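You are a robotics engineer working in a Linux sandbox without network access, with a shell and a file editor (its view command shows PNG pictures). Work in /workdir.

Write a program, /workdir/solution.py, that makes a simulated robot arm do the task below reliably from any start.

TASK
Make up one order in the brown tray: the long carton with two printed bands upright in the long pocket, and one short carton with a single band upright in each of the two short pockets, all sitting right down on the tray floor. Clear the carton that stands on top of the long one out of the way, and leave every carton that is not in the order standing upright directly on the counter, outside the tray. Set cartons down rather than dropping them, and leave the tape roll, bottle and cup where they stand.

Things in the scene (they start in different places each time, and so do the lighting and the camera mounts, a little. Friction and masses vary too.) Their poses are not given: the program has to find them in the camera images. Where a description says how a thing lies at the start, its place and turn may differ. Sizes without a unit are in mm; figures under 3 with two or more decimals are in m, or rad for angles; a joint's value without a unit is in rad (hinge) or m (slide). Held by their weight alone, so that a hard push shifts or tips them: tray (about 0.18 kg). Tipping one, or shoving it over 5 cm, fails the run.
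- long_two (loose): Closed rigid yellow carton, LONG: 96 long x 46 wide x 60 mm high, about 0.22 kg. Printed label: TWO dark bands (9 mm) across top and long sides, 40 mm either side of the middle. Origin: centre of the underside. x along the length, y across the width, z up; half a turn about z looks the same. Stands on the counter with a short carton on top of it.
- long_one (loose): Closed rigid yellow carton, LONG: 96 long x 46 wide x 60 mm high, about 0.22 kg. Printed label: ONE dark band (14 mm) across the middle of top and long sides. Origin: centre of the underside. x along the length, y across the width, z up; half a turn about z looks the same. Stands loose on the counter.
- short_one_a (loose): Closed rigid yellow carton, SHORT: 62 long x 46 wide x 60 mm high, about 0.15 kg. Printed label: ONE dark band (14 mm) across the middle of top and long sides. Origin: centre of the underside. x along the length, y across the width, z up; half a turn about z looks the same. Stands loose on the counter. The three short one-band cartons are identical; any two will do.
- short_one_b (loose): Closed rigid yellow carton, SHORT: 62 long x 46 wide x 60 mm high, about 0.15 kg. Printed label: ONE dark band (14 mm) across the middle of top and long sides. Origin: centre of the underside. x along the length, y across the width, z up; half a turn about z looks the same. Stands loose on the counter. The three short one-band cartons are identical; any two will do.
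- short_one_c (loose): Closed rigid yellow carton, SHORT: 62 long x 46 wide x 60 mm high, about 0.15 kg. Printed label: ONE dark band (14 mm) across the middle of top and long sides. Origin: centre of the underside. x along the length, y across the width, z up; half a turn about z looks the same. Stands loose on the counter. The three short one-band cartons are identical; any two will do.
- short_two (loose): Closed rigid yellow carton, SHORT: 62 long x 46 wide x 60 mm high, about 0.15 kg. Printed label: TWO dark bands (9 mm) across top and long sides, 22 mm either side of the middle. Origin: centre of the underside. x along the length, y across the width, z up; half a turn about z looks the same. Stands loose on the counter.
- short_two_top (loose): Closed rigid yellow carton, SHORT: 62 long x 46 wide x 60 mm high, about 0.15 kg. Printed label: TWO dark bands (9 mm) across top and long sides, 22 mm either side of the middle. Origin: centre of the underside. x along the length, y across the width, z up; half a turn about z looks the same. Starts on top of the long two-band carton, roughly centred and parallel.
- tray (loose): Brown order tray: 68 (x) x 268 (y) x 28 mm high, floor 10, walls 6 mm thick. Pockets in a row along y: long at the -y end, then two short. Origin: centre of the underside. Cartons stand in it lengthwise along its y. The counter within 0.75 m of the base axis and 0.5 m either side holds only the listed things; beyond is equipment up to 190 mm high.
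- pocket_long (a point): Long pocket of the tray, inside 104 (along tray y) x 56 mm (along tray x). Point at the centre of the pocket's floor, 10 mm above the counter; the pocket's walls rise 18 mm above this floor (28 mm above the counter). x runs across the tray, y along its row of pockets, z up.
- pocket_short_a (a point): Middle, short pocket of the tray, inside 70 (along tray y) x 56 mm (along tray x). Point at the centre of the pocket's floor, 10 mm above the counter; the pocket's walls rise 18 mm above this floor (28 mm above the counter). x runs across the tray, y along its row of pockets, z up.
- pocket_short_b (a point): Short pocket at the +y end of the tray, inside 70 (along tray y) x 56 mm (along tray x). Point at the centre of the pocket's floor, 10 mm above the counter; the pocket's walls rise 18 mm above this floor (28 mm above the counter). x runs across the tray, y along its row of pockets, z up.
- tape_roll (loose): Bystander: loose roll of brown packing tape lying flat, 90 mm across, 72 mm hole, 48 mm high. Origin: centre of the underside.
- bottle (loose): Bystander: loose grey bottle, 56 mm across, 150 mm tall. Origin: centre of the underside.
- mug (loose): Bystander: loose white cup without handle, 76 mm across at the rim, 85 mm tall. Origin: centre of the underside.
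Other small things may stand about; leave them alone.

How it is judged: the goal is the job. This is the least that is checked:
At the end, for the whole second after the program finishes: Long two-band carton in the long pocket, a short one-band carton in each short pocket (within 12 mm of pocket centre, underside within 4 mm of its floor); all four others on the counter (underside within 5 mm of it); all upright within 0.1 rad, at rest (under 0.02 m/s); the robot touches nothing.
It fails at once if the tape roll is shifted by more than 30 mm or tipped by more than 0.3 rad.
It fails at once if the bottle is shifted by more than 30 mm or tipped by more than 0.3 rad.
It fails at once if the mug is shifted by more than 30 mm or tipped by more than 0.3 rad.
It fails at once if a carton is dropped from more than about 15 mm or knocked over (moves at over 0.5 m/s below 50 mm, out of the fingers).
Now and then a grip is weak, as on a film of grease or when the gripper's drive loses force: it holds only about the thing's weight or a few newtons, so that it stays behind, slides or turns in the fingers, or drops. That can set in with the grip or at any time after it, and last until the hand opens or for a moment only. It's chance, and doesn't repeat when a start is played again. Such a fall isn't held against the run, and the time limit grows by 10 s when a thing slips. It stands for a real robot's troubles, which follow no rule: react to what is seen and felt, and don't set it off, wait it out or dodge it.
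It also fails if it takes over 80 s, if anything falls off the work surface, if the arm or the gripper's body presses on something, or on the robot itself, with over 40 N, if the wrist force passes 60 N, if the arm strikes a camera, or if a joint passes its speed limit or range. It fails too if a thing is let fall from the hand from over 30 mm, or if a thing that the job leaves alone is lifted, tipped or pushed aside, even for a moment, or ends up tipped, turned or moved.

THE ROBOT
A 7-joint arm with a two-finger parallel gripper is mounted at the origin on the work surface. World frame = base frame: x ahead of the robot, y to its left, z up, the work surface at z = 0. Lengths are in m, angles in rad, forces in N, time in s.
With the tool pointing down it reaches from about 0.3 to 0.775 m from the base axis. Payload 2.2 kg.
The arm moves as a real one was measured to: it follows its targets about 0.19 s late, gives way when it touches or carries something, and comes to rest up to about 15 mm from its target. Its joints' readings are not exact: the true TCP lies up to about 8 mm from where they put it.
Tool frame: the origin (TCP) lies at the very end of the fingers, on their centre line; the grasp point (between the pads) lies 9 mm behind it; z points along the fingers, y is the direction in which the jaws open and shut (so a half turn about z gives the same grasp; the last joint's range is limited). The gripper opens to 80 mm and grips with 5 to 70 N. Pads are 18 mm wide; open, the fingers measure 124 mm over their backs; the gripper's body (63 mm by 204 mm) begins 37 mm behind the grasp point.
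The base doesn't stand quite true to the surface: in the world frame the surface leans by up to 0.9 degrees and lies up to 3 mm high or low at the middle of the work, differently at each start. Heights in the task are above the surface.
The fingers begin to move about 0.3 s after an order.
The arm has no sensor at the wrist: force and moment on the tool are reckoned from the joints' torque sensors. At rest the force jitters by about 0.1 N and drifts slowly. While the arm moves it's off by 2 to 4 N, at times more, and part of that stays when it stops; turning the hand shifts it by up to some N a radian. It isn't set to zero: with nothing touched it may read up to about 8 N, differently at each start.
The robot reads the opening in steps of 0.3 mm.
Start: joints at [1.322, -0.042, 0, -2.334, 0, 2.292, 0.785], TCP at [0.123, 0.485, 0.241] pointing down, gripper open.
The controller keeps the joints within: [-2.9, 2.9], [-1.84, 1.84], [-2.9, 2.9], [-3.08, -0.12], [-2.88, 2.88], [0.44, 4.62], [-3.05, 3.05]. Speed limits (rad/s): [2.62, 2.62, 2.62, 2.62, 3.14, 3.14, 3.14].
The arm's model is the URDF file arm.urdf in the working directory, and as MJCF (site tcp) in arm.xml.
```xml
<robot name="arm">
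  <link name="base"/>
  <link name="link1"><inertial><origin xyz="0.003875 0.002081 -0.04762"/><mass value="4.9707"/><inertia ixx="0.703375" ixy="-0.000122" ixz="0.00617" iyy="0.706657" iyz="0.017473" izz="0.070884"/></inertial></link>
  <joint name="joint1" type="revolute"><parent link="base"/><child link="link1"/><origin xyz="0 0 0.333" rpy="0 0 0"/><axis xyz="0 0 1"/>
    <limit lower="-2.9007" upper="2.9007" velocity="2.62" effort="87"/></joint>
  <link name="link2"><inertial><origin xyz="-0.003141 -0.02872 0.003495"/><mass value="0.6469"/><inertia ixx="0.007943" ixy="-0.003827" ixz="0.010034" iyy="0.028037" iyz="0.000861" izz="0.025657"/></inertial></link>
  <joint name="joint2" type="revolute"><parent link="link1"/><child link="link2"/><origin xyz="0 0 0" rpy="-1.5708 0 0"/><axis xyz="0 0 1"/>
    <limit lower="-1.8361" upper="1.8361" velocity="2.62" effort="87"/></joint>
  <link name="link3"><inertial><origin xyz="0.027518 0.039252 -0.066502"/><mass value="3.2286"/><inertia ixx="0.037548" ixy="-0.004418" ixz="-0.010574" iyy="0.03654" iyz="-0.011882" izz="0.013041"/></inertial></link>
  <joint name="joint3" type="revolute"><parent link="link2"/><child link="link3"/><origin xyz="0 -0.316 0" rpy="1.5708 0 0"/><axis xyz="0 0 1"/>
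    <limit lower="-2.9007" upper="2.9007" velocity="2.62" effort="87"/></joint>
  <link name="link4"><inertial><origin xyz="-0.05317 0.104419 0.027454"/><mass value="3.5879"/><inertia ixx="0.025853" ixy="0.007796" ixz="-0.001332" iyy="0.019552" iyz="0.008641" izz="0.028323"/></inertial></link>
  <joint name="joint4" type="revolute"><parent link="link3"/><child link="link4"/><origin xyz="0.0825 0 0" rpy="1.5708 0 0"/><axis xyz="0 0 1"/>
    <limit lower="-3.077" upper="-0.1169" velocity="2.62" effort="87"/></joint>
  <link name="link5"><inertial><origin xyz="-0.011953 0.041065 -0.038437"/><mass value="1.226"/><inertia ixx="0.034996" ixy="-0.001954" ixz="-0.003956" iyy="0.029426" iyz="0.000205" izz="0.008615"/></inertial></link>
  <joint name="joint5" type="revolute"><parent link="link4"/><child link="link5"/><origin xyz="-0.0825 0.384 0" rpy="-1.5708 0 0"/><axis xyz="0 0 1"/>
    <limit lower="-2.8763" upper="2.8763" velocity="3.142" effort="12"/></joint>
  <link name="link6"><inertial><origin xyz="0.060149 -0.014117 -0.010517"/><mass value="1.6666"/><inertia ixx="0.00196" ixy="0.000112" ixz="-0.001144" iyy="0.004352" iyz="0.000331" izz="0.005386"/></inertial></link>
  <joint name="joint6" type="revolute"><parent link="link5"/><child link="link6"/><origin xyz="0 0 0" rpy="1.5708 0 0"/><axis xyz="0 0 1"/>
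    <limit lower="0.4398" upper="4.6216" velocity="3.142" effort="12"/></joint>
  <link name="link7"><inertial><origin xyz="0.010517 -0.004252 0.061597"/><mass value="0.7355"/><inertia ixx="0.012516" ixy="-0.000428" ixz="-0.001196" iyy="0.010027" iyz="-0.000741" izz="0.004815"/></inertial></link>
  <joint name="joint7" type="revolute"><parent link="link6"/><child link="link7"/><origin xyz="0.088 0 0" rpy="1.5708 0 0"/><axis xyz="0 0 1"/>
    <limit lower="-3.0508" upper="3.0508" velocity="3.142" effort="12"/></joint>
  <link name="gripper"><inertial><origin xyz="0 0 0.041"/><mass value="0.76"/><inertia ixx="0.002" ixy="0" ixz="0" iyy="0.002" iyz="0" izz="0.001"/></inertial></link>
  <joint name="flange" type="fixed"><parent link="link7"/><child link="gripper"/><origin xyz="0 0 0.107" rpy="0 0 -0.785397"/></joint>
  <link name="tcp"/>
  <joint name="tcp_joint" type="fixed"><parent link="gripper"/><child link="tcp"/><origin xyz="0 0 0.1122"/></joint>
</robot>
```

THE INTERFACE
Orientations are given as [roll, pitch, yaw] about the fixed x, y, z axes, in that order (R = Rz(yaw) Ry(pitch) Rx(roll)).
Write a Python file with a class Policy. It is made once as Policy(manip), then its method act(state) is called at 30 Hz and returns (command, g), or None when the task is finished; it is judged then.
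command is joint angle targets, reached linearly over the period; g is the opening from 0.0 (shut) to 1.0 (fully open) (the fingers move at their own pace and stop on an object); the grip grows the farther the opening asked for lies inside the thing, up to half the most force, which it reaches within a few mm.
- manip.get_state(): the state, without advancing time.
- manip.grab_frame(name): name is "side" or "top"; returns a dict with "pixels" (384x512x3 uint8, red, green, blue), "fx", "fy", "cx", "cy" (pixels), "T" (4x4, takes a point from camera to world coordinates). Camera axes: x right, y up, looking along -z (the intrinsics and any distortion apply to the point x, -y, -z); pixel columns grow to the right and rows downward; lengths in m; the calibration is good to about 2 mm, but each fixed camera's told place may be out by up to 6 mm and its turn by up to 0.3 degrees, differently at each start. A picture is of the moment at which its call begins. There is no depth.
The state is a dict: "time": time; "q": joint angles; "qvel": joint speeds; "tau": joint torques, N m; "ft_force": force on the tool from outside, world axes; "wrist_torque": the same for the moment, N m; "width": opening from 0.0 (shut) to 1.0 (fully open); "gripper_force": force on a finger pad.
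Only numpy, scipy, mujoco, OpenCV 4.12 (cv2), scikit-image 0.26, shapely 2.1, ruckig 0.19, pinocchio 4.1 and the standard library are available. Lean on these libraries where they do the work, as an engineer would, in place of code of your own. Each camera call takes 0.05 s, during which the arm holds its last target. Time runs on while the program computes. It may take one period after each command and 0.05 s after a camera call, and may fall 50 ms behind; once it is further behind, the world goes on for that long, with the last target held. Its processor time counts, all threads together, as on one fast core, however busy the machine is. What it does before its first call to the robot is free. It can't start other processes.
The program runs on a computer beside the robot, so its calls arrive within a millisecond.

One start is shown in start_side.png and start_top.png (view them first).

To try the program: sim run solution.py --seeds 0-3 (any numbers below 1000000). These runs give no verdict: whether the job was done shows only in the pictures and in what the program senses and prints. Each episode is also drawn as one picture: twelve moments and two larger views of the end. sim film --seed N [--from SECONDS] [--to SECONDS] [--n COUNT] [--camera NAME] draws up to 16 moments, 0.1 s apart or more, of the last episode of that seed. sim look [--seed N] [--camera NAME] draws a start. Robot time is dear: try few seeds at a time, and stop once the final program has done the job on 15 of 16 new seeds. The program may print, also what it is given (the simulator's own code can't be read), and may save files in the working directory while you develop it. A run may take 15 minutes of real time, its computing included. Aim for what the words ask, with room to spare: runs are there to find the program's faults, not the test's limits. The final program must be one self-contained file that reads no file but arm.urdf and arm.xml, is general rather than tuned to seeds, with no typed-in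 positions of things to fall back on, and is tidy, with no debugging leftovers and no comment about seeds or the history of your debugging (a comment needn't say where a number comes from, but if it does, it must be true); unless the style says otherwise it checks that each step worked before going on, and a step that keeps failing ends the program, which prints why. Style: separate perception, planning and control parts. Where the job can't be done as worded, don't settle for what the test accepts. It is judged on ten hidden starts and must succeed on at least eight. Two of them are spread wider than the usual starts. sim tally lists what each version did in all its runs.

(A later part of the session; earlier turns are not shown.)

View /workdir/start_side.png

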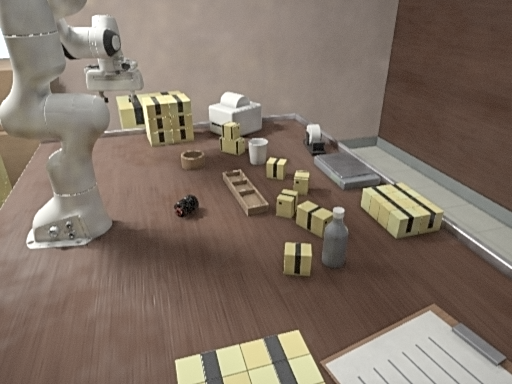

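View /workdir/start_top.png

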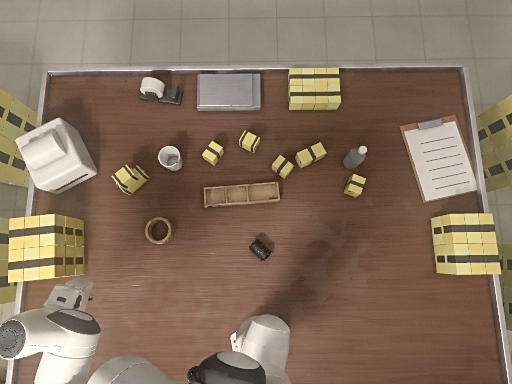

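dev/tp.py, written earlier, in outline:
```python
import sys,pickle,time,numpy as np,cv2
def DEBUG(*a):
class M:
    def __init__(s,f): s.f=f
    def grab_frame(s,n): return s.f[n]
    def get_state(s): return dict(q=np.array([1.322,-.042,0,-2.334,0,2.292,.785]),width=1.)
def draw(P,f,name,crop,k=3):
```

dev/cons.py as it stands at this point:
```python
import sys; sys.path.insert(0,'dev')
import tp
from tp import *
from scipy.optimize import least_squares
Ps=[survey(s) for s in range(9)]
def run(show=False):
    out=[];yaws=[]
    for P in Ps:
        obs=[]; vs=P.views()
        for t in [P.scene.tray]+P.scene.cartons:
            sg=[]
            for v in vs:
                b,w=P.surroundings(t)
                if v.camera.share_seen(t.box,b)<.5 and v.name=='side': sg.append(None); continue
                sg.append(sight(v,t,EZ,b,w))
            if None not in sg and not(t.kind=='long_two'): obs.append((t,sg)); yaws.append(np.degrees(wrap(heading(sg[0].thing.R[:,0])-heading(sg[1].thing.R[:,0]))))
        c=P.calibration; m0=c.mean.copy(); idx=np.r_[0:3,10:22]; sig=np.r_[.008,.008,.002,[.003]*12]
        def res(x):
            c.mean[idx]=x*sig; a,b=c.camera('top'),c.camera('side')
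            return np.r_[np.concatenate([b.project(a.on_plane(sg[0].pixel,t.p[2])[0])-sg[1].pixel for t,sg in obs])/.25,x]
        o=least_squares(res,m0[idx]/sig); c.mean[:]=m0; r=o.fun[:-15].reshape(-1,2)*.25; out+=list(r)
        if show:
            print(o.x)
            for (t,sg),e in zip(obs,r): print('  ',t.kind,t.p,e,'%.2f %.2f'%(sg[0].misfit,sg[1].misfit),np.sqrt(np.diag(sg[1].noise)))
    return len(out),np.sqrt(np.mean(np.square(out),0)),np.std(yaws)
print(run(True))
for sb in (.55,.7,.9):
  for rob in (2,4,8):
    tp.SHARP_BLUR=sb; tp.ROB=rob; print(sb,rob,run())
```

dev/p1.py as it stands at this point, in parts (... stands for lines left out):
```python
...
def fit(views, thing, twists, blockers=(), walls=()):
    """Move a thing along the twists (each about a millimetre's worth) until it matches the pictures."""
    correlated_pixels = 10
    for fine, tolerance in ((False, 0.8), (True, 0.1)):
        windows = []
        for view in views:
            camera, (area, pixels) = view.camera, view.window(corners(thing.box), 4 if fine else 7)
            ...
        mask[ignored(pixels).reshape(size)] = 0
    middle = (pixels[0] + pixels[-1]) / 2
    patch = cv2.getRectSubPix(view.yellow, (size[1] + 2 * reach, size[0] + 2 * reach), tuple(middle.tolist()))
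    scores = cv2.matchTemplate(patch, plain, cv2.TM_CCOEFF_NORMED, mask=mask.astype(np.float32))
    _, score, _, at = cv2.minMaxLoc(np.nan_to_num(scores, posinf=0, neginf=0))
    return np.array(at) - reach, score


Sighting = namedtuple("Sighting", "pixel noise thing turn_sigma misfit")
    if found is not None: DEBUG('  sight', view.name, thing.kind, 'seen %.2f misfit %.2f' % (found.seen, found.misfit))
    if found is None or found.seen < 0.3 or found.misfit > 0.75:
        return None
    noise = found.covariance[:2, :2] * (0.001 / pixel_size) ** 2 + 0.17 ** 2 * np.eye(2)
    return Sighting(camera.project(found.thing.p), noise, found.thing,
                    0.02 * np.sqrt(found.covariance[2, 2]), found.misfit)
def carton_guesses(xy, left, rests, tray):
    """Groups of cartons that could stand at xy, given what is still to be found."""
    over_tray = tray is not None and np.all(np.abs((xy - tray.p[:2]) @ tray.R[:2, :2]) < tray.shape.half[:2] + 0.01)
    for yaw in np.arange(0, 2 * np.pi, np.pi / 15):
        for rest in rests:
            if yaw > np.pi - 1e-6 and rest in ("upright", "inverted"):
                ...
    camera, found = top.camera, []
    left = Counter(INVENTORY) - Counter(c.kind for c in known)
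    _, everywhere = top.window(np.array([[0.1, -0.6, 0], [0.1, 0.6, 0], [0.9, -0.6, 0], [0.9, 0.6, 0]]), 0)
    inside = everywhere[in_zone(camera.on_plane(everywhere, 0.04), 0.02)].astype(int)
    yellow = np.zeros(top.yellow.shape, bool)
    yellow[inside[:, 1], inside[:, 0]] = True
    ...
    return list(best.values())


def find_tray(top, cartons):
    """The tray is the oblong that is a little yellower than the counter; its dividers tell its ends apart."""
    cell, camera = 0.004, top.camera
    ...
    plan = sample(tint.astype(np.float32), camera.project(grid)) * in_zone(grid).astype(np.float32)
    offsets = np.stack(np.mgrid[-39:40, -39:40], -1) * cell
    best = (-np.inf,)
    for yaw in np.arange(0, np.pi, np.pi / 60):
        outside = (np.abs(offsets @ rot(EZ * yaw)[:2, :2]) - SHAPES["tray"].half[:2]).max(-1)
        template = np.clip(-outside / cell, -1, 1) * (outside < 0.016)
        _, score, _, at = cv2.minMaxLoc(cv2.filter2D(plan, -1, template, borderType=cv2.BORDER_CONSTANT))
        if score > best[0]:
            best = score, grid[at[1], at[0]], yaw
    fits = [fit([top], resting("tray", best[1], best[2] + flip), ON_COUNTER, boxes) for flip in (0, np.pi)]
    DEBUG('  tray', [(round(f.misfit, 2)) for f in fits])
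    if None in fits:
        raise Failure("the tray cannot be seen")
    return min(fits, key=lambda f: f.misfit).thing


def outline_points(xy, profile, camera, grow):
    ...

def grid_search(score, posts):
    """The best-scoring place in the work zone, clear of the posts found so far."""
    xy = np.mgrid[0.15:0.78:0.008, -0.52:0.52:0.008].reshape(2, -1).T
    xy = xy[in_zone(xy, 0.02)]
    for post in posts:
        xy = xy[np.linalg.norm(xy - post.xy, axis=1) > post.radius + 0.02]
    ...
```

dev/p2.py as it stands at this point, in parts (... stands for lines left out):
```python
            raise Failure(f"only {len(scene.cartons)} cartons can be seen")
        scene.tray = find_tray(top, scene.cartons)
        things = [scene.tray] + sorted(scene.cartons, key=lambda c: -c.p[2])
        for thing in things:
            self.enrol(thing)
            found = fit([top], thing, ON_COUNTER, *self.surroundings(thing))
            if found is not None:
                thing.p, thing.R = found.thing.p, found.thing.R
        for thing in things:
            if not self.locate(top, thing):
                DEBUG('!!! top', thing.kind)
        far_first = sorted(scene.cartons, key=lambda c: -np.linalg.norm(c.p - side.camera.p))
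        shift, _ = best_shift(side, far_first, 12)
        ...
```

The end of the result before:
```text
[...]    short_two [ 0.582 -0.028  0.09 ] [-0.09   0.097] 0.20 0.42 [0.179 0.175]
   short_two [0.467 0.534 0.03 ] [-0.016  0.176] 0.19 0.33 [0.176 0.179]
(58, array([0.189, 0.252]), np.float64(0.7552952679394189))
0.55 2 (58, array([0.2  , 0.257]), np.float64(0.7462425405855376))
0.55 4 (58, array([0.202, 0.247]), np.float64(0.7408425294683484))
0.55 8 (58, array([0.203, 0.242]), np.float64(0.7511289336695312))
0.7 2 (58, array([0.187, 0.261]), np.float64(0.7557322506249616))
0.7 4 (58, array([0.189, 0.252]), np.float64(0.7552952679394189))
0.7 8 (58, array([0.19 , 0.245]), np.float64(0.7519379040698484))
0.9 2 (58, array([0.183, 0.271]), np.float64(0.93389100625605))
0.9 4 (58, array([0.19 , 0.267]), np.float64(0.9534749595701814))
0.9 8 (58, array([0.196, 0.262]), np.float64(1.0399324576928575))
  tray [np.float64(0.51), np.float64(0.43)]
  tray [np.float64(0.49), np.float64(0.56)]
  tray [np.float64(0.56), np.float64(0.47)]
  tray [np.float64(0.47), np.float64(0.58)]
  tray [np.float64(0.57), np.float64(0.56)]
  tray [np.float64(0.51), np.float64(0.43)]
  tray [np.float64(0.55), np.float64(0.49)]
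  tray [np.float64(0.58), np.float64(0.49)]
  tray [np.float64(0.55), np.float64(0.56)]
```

```bash
cd /workdir; cat > dev/zoomt.py <<'E'
import sys; sys.path.insert(0,'dev')
from tp import *
rows=[]
for s in map(int,sys.argv[1].split(',')):
    P=survey(s); row=[]
    for view in P.views():
        t=P.scene.tray
        cam=view.camera; sg=sight(view,t,EZ,*P.surroundings(t)); t=sg.thing if sg else t
        c=np.round(cam.project(t.p)).astype(int); w=44 if view.name=='top' else 30; k=7; h=26
        sl=np.s_[c[1]-h:c[1]+h,c[0]-w:c[0]+w]
        im=cv2.resize(L[s][view.name]['pixels'][sl][...,::-1],None,fx=k,fy=k,interpolation=cv2.INTER_NEAREST); row.append(im.copy())
        for i in facing(t,cam):
            cv2.polylines(im,[np.round(((cam.project(t.p+t.shape.quads[i]@t.R.T)-c+[w,h]+.5)*k-.5)*16).astype('i4')],True,(255,0,0),1,cv2.LINE_AA,4)
        row.append(im)
    rows+=[np.hstack(row)]
cv2.imwrite('/tmp/a.png',np.vstack(rows))
E
OMP_NUM_THREADS=1 python dev/zoomt.py 4,8,2,3
```

View /tmp/a.png

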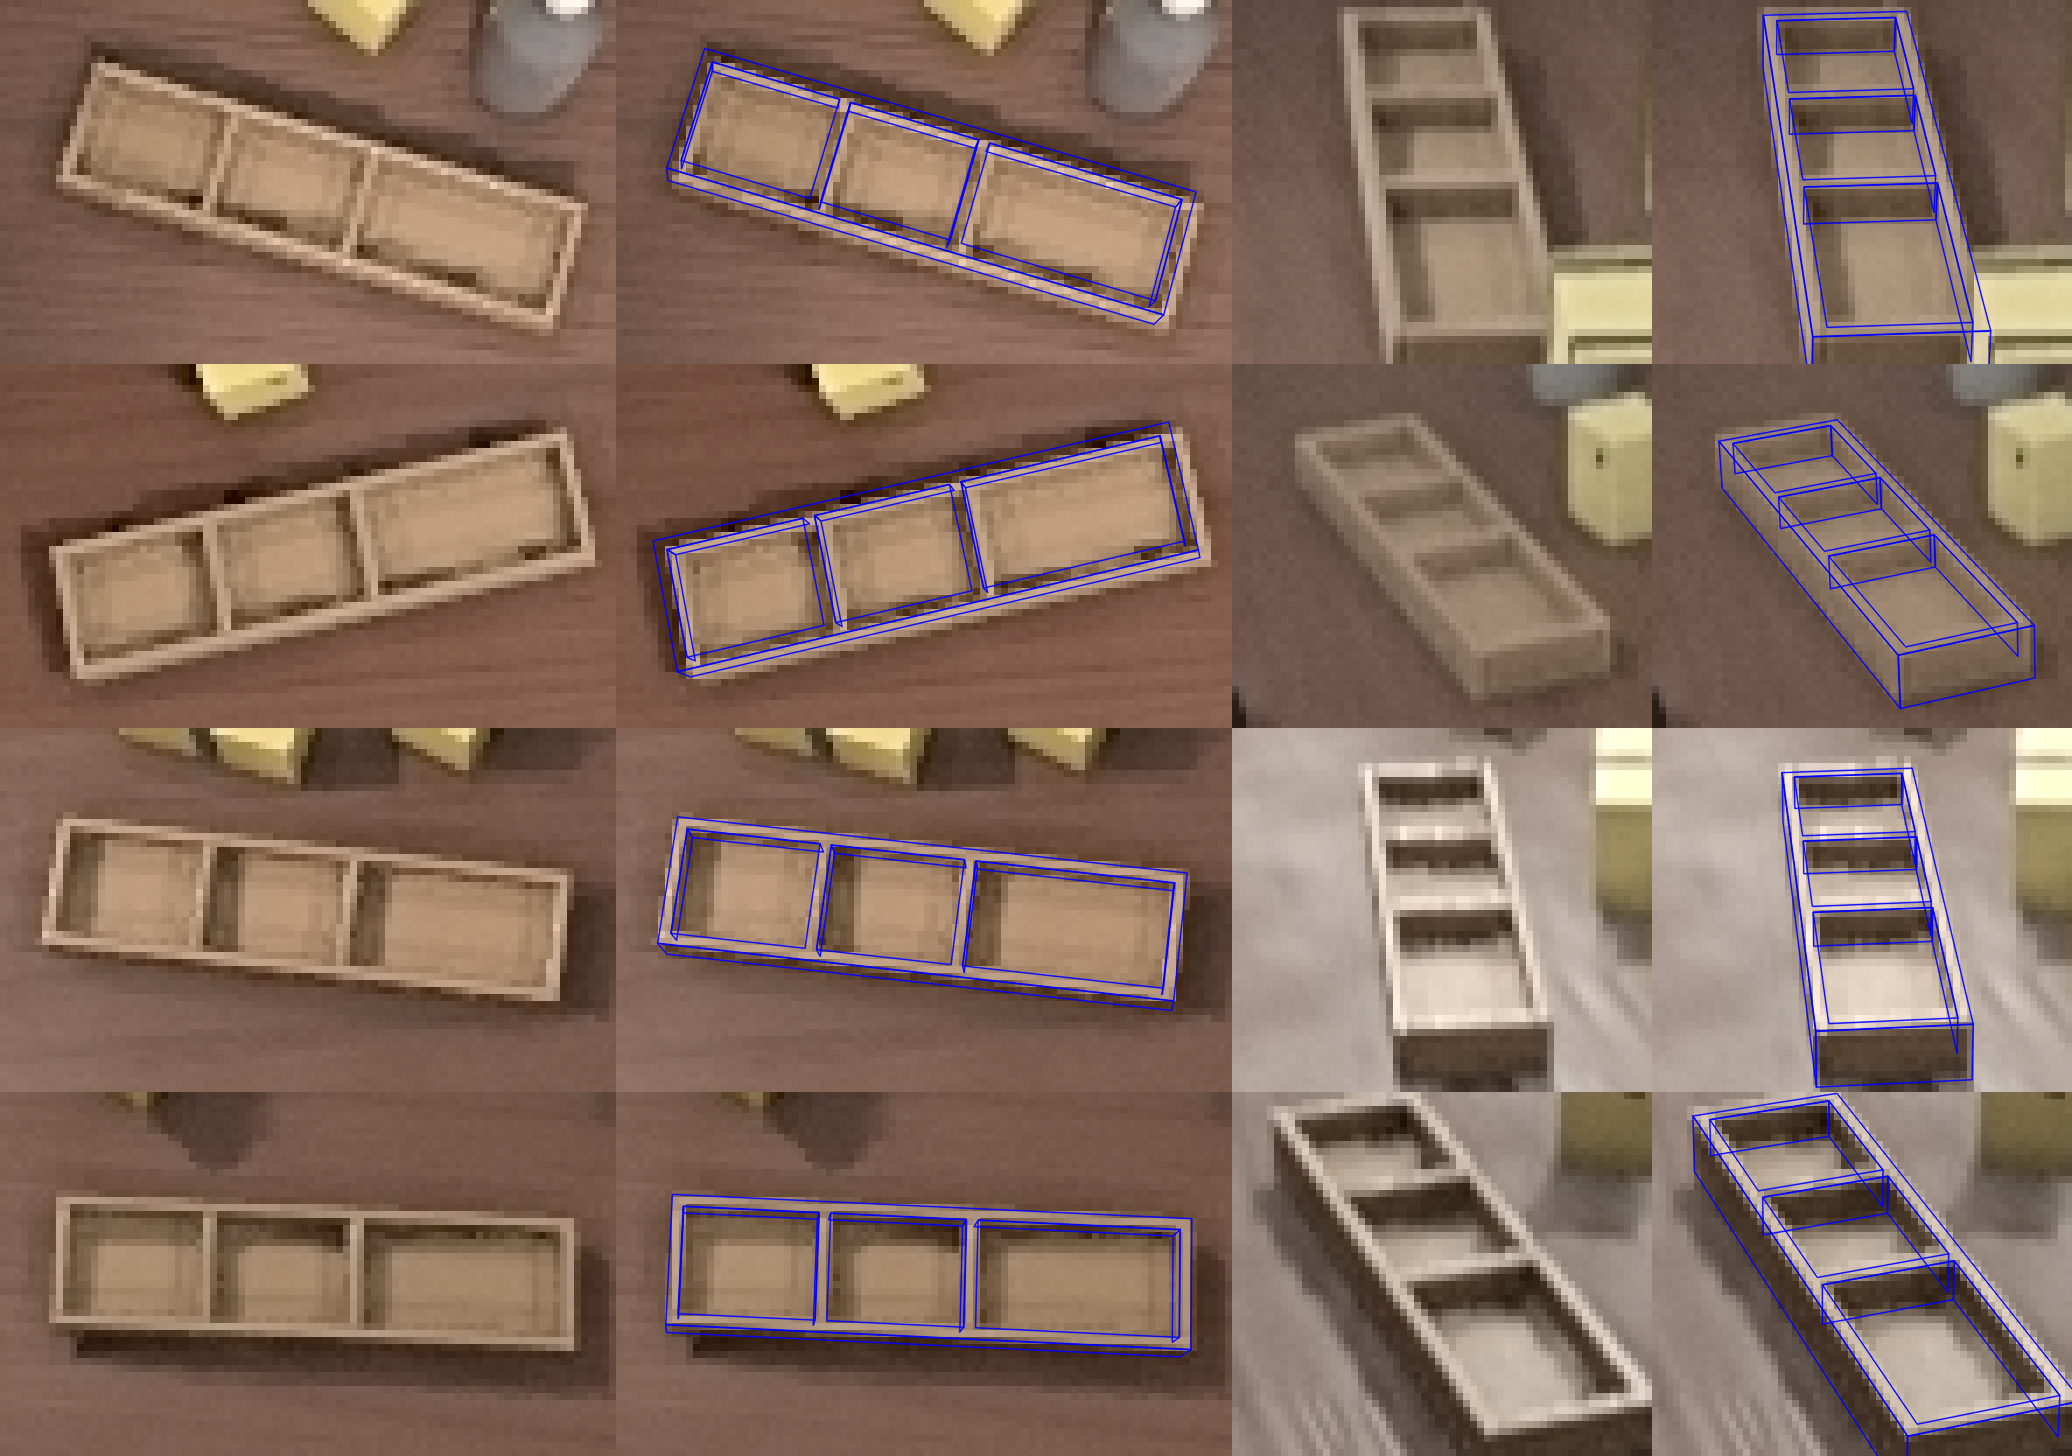

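```bash
cd /workdir; python - <<'E'
s=open('dev/p1.py').read()
s=s.replace("ROB=4\n","").replace("ROB *","4 *")
s=s.replace('''    for fine, tolerance in ((False, 0.8), (True, 0.1)):
''','''    stages = ((False, 0.8), (True, 0.1))
    for fine, tolerance in stages[thing.kind == "tray":]:
''')
s=s.replace('''    scores = cv2.matchTemplate(patch, plain, cv2.TM_CCOEFF_NORMED, mask=mask.astype(np.float32))
    _, score, _, at = cv2.minMaxLoc(np.nan_to_num(scores, posinf=0, neginf=0))
    return np.array(at) - reach, score
''','''    if mask.sum() < 40:
        return np.zeros(2), 0.0
    shown = np.lib.stride_tricks.sliding_window_view(patch, size)[:, :, mask > 0]
    drawn = plain[mask > 0] - plain[mask > 0].mean()
    scores = shown @ drawn / (shown.std(2) * drawn.std() * len(drawn) + 1e-6)
    _, score, _, at = cv2.minMaxLoc(scores)
    return np.array(at) - reach, score
''')
s=s.replace("np.arange(0, 2 * np.pi, np.pi / 15)","np.arange(0, 2 * np.pi, np.pi / 12)")
s=s.replace('''    fits = [fit([top], resting("tray", best[1], best[2] + flip), ON_COUNTER, boxes) for flip in (0, np.pi)]
    DEBUG('  tray', [(round(f.misfit, 2)) for f in fits])
    if None in fits:
        raise Failure("the tray cannot be seen")
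    return min(fits, key=lambda f: f.misfit).thing
''','''    ends = [align_rim(top, resting("tray", best[1], best[2] + flip), boxes, 0.012) for flip in (0, np.pi)]
    DEBUG('  tray', [round(e[0], 1) for e in ends])
    return max(ends, key=lambda end: end[0])[1]
''')
s=s.replace('''def find_tray(''','''def align_rim(view, tray, blockers, reach):
    """Lay the tray's walls on bright ridges within reach of where it is thought to be: (contrast, tray)."""
    half, camera = tray.shape.half - [TRAY_WALL / 2, TRAY_WALL / 2, 0], view.camera
    ridge = [([x, y, half[2]], EX) for x in (-half[0], half[0]) for y in np.linspace(-0.12, 0.12, 16)]
    ridge += [([x, y, half[2]], EY) for x in np.linspace(-0.02, 0.02, 7)
              for y in [p.y + (p.length + TRAY_WALL) / 2 for p in POCKETS] + [-half[1]]]
    middle, across = (np.array(part) for part in zip(*ridge))
    shown = camera.depths(tray.p + middle @ tray.R.T - camera.p, blockers, 0.002) > 1
    if shown.sum() < 12:
        return 0.0, tray
    lines = np.concatenate([(middle + across * side)[shown] for side in (0, -0.006, 0.006)])
    for span, step in ((reach, 0.002), (0.002, 0.0007)):
        steps = np.arange(-span, span + 1e-9, step)
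        shifts = np.array(list(itertools.product(steps, steps, [0])))
        options = []
        for turn in steps[np.abs(steps) < 0.015] / half[1]:
            R = rot(EZ * turn) @ tray.R
            light = sample(view.sharp, camera.project(tray.p + shifts[:, None] + lines @ R.T))
            on, left, right = np.split(light, 3, axis=1)
            contrast = np.clip(on - np.maximum(left, right), -20, 30).mean(1)
            options.append((contrast.max(), tray.p + shifts[contrast.argmax()], R))
        contrast, p, R = max(options, key=lambda option: option[0])
        tray = replace(tray, p=p, R=R)
    return contrast, tray


def find_tray(''')
s=s.replace("for yaw in np.arange(0, np.pi, np.pi / 60):","for yaw in np.arange(0, np.pi, np.pi / 40):")
s=s.replace('''    if reach:
        shift''','''    if thing.kind == "tray":
        _, thing = align_rim(view, thing, blockers, 0.004 + reach * pixel_size)
    elif reach:
        shift''')
s=s.replace("+ 0.17 ** 2 * np.eye(2)","+ (0.25 if thing.kind == \"tray\" else 0.17) ** 2 * np.eye(2)")
s=s.replace("np.mgrid[0.15:0.78:0.008, -0.52:0.52:0.008]","np.mgrid[0.15:0.78:0.01, -0.6:0.6:0.01]").replace("xy = xy[in_zone(xy, 0.02)]","xy = xy[in_zone(xy, 0.04)]").replace("0.04), 0.02)].astype(int)","0.04), 0.08)].astype(int)")
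open('dev/p1.py','w').write(s)
s=open('dev/p2.py').read()
s=s.replace('''        for thing in things:
            self.locate(side, thing)
        scene.posts = find_bystanders(views, scene)
''','''        for thing in things[::-1]:
            self.locate(side, thing)
''').replace("            found = fit([top], thing, ON_COUNTER, *self.surroundings(thing))\n","            found = fit([top], thing, ON_COUNTER, *self.surroundings(thing))\n")
open('dev/p2.py','w').write(s)
E
sed -i '/^for sb/,$d' dev/cons.py; export OMP_NUM_THREADS=1; python dev/cons.py | grep -E "tray|array";  python dev/tp.py 0-59 -v > /tmp/log; grep "  tray" /tmp/log | sed 's/np.float32//g' | tr '\n' ' '; grep -E "cpu|!!!|only" /tmp/log | cut -c1-30| tr '\n' ' '; grep found /tmp/log | sort -k1.60 | awk '{print $NF}' | sort | head -5;  python dev/tp.py 9-32 -t >/dev/null; cp /tmp/a.png /tmp/b.png;  python dev/tp.py 33-59 -t >/dev/null
```

View /tmp/b.png

View /tmp/a.png

```text
   tray [ 0.448 -0.046  0.014] [ 0.    -0.137] 0.43 0.38 [0.252 0.251]
   tray [ 0.443 -0.025  0.014] [-0.094 -0.109] 0.49 0.49 [0.253 0.251]
   tray [0.51  0.071 0.014] [-0.269 -0.334] 0.47 0.38 [0.252 0.252]
   tray [ 0.467 -0.11   0.014] [-0.287 -0.199] 0.47 0.44 [0.252 0.251]
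   tray [ 0.523 -0.105  0.014] [-0.251 -0.218] 0.49 0.39 [0.252 0.252]
   tray [0.446 0.018 0.014] [-0.213 -0.109] 0.43 0.39 [0.252 0.251]
   tray [ 0.483 -0.106  0.014] [-0.252 -0.026] 0.49 0.43 [0.252 0.252]
   tray [0.569 0.095 0.014] [-0.061 -0.032] 0.49 0.40 [0.252 0.252]
   tray [0.452 0.158 0.014] [-0.329 -0.324] 0.46 0.45 [0.254 0.253]
(59, array([0.12 , 0.129]), np.float64(0.7784443211964759))
  tray [(15.7), (18.8)]   tray [(15.7), (12.3)]   tray [(13.6), (15.6)]   tray [(17.1), (13.5)]   tray [(15.3), (19.7)]   tray [(9.4), (11.4)]   tray [(11.6), (14.7)]   tray [(12.8), (16.2)]   tray [(21.8), (17.6)]   tray [(17.0), (13.0)]   tray [(12.5), (15.3)]   tray [(16.6), (19.4)]   tray [(15.7), (21.0)]   tray [(11.2), (14.3)]   tray [(18.3), (14.4)]   tray [(13.8), (17.2)]   tray [(11.6), (15.0)]   tray [(13.2), (15.9)]   tray [(14.9), (17.7)]   tray [(18.5), (15.9)]   tray [(17.6), (14.4)]   tray [(13.2), (16.2)]   tray [(17.5), (13.4)]   tray [(13.0), (16.0)]   tray [(10.7), (8.2)]   tray [(13.5), (17.1)]   tray [(14.9), (20.3)]   tray [(16.0), (19.8)]   tray [(15.9), (12.7)]   tray [(20.2), (16.6)]   tray [(12.3), (15.3)]   tray [(13.6), (16.6)]   tray [(18.0), (14.4)]   tray [(17.6), (14.6)]   tray [(13.8), (17.5)]   tray [(15.8), (12.6)]   tray [(17.5), (14.3)]   tray [(12.3), (14.6)]   tray [(14.6), (10.3)]   tray [(19.5), (15.2)]   tray [(16.2), (11.6)]   tray [(19.6), (14.7)]   tray [(18.1), (13.9)]   tray [(18.4), (14.8)]   tray [(16.1), (20.4)]   tray [(18.7), (15.4)]   tray [(17.8), (15.6)]   tray [(19.7), (15.8)]   tray [(14.1), (17.2)]   tray [(12.5), (16.4)]   tray [(18.7), (14.1)]   tray [(16.8), (13.9)]   tray [(11.6), (14.0)]   tray [(16.9), (13.4)]   tray [(12.3), (15.4)]   tray [(12.0), (15.8)]   tray [(14.9), (18.3)] 0 cpu 2.39 4 [-8.778 -2.163  0 1 cpu 2.40 4 [ -3.238 -10.273  2 cpu 2.36 4 [-10.091  -2.961  3 cpu 2.21 4 [ 1.204 16.79   0 4 cpu 2.08 4 [-0.58  -7.079 -0 5 cpu 2.21 4 [-13.245   4.645  6 cpu 2.23 4 [-1.8   -0.489 -1 7 cpu 2.65 4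 [-8.399  5.963  0 8 cpu 2.22 4 [ 1.668 -4.599  0 9 cpu 2.28 5 [-4.284 -1.778  0 10 cpu 2.13 4 [-4.772 -1.35    11 cpu 1.92 3 [-3.157  0.353   12 cpu 1.95 4 [-3.148 -2.404 - 13 cpu 2.24 4 [ 1.439 -3.739   14 cpu 2.04 4 [-5.575 -1.279   15 cpu 1.95 3 [-8.107 -2.717   !!! top long_two 16 cpu 2.26 4 [-1.985  2.946   17 cpu 2.10 4 [-4.545  0.859   18 cpu 2.15 5 [ 5.085 -4.772   19 only 6 cartons can be seen 20 cpu 2.38 4 [-1.813 -0.701   21 only 6 cartons can be seen 22 cpu 2.24 4 [-3.663 -3.814   23 cpu 2.01 4 [-1.708 -2.048   24 cpu 2.06 4 [  3.013 -10.222 25 cpu 1.85 4 [-6.427 -5.161 - 26 cpu 2.21 4 [-4.559 -0.026   27 cpu 2.11 4 [-3.419 -2.695   28 cpu 2.03 4 [-2.82   0.784   29 cpu 2.25 4 [-1.954 -0.767   30 cpu 2.41 4 [-5.585  0.449   31 cpu 2.46 4 [-5.207  1.707   32 cpu 1.95 4 [-3.795 -2.503   33 cpu 1.91 4 [-3.778 -0.925   34 cpu 2.03 4 [-3.871 -1.858   35 cpu 2.17 4 [-3.377 -0.101   36 cpu 2.13 4 [ 0.065 -0.703   37 cpu 2.24 5 [-3.729 -1.905   38 cpu 2.22 4 [-3.803 -1.762   39 only 6 cartons can be seen 40 cpu 1.83 4 [-4.29  -1.094   41 cpu 2.01 4 [-3.769 -2.797 - 42 cpu 2.09 4 [-3.433 -5.789   43 cpu 2.11 4 [-2.393 -3.929   44 cpu 1.82 4 [-2.892 -1.69  - 45 cpu 1.93 3 [-6.589 -1.108   46 cpu 1.89 4 [-2.096  4.624   !!! top long_two 47 cpu 2.05 4 [-9.899 -8.203   48 cpu 1.75 4 [-0.516 -1.552   !!! top long_two 49 cpu 2.01 5 [-4.739 -1.082   50 cpu 1.78 3 [-4.587  0.917   51 cpu 2.12 4 [-3.721 -0.182   52 cpu 1.84 3 [-3.817 -0.658   53 cpu 1.77 3 [0.575 0.83  0.7 54 cpu 1.42 4 [-4.425 -1.85    55 cpu 1.50 4 [-3.343 -2.81  - 56 cpu 1.75 4 [-3.196 -0.73    57 cpu 1.79 4 [-3.511 -5.354   58 cpu 1.79 4 [-3.819 -0.239   !!! top long_two 59 cpu 1.77 4 [-2.919 -4.362 - 0.6282921433448792
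0.6381974816322327
0.6484969854354858
0.6676382422447205
0.8106970191001892
```

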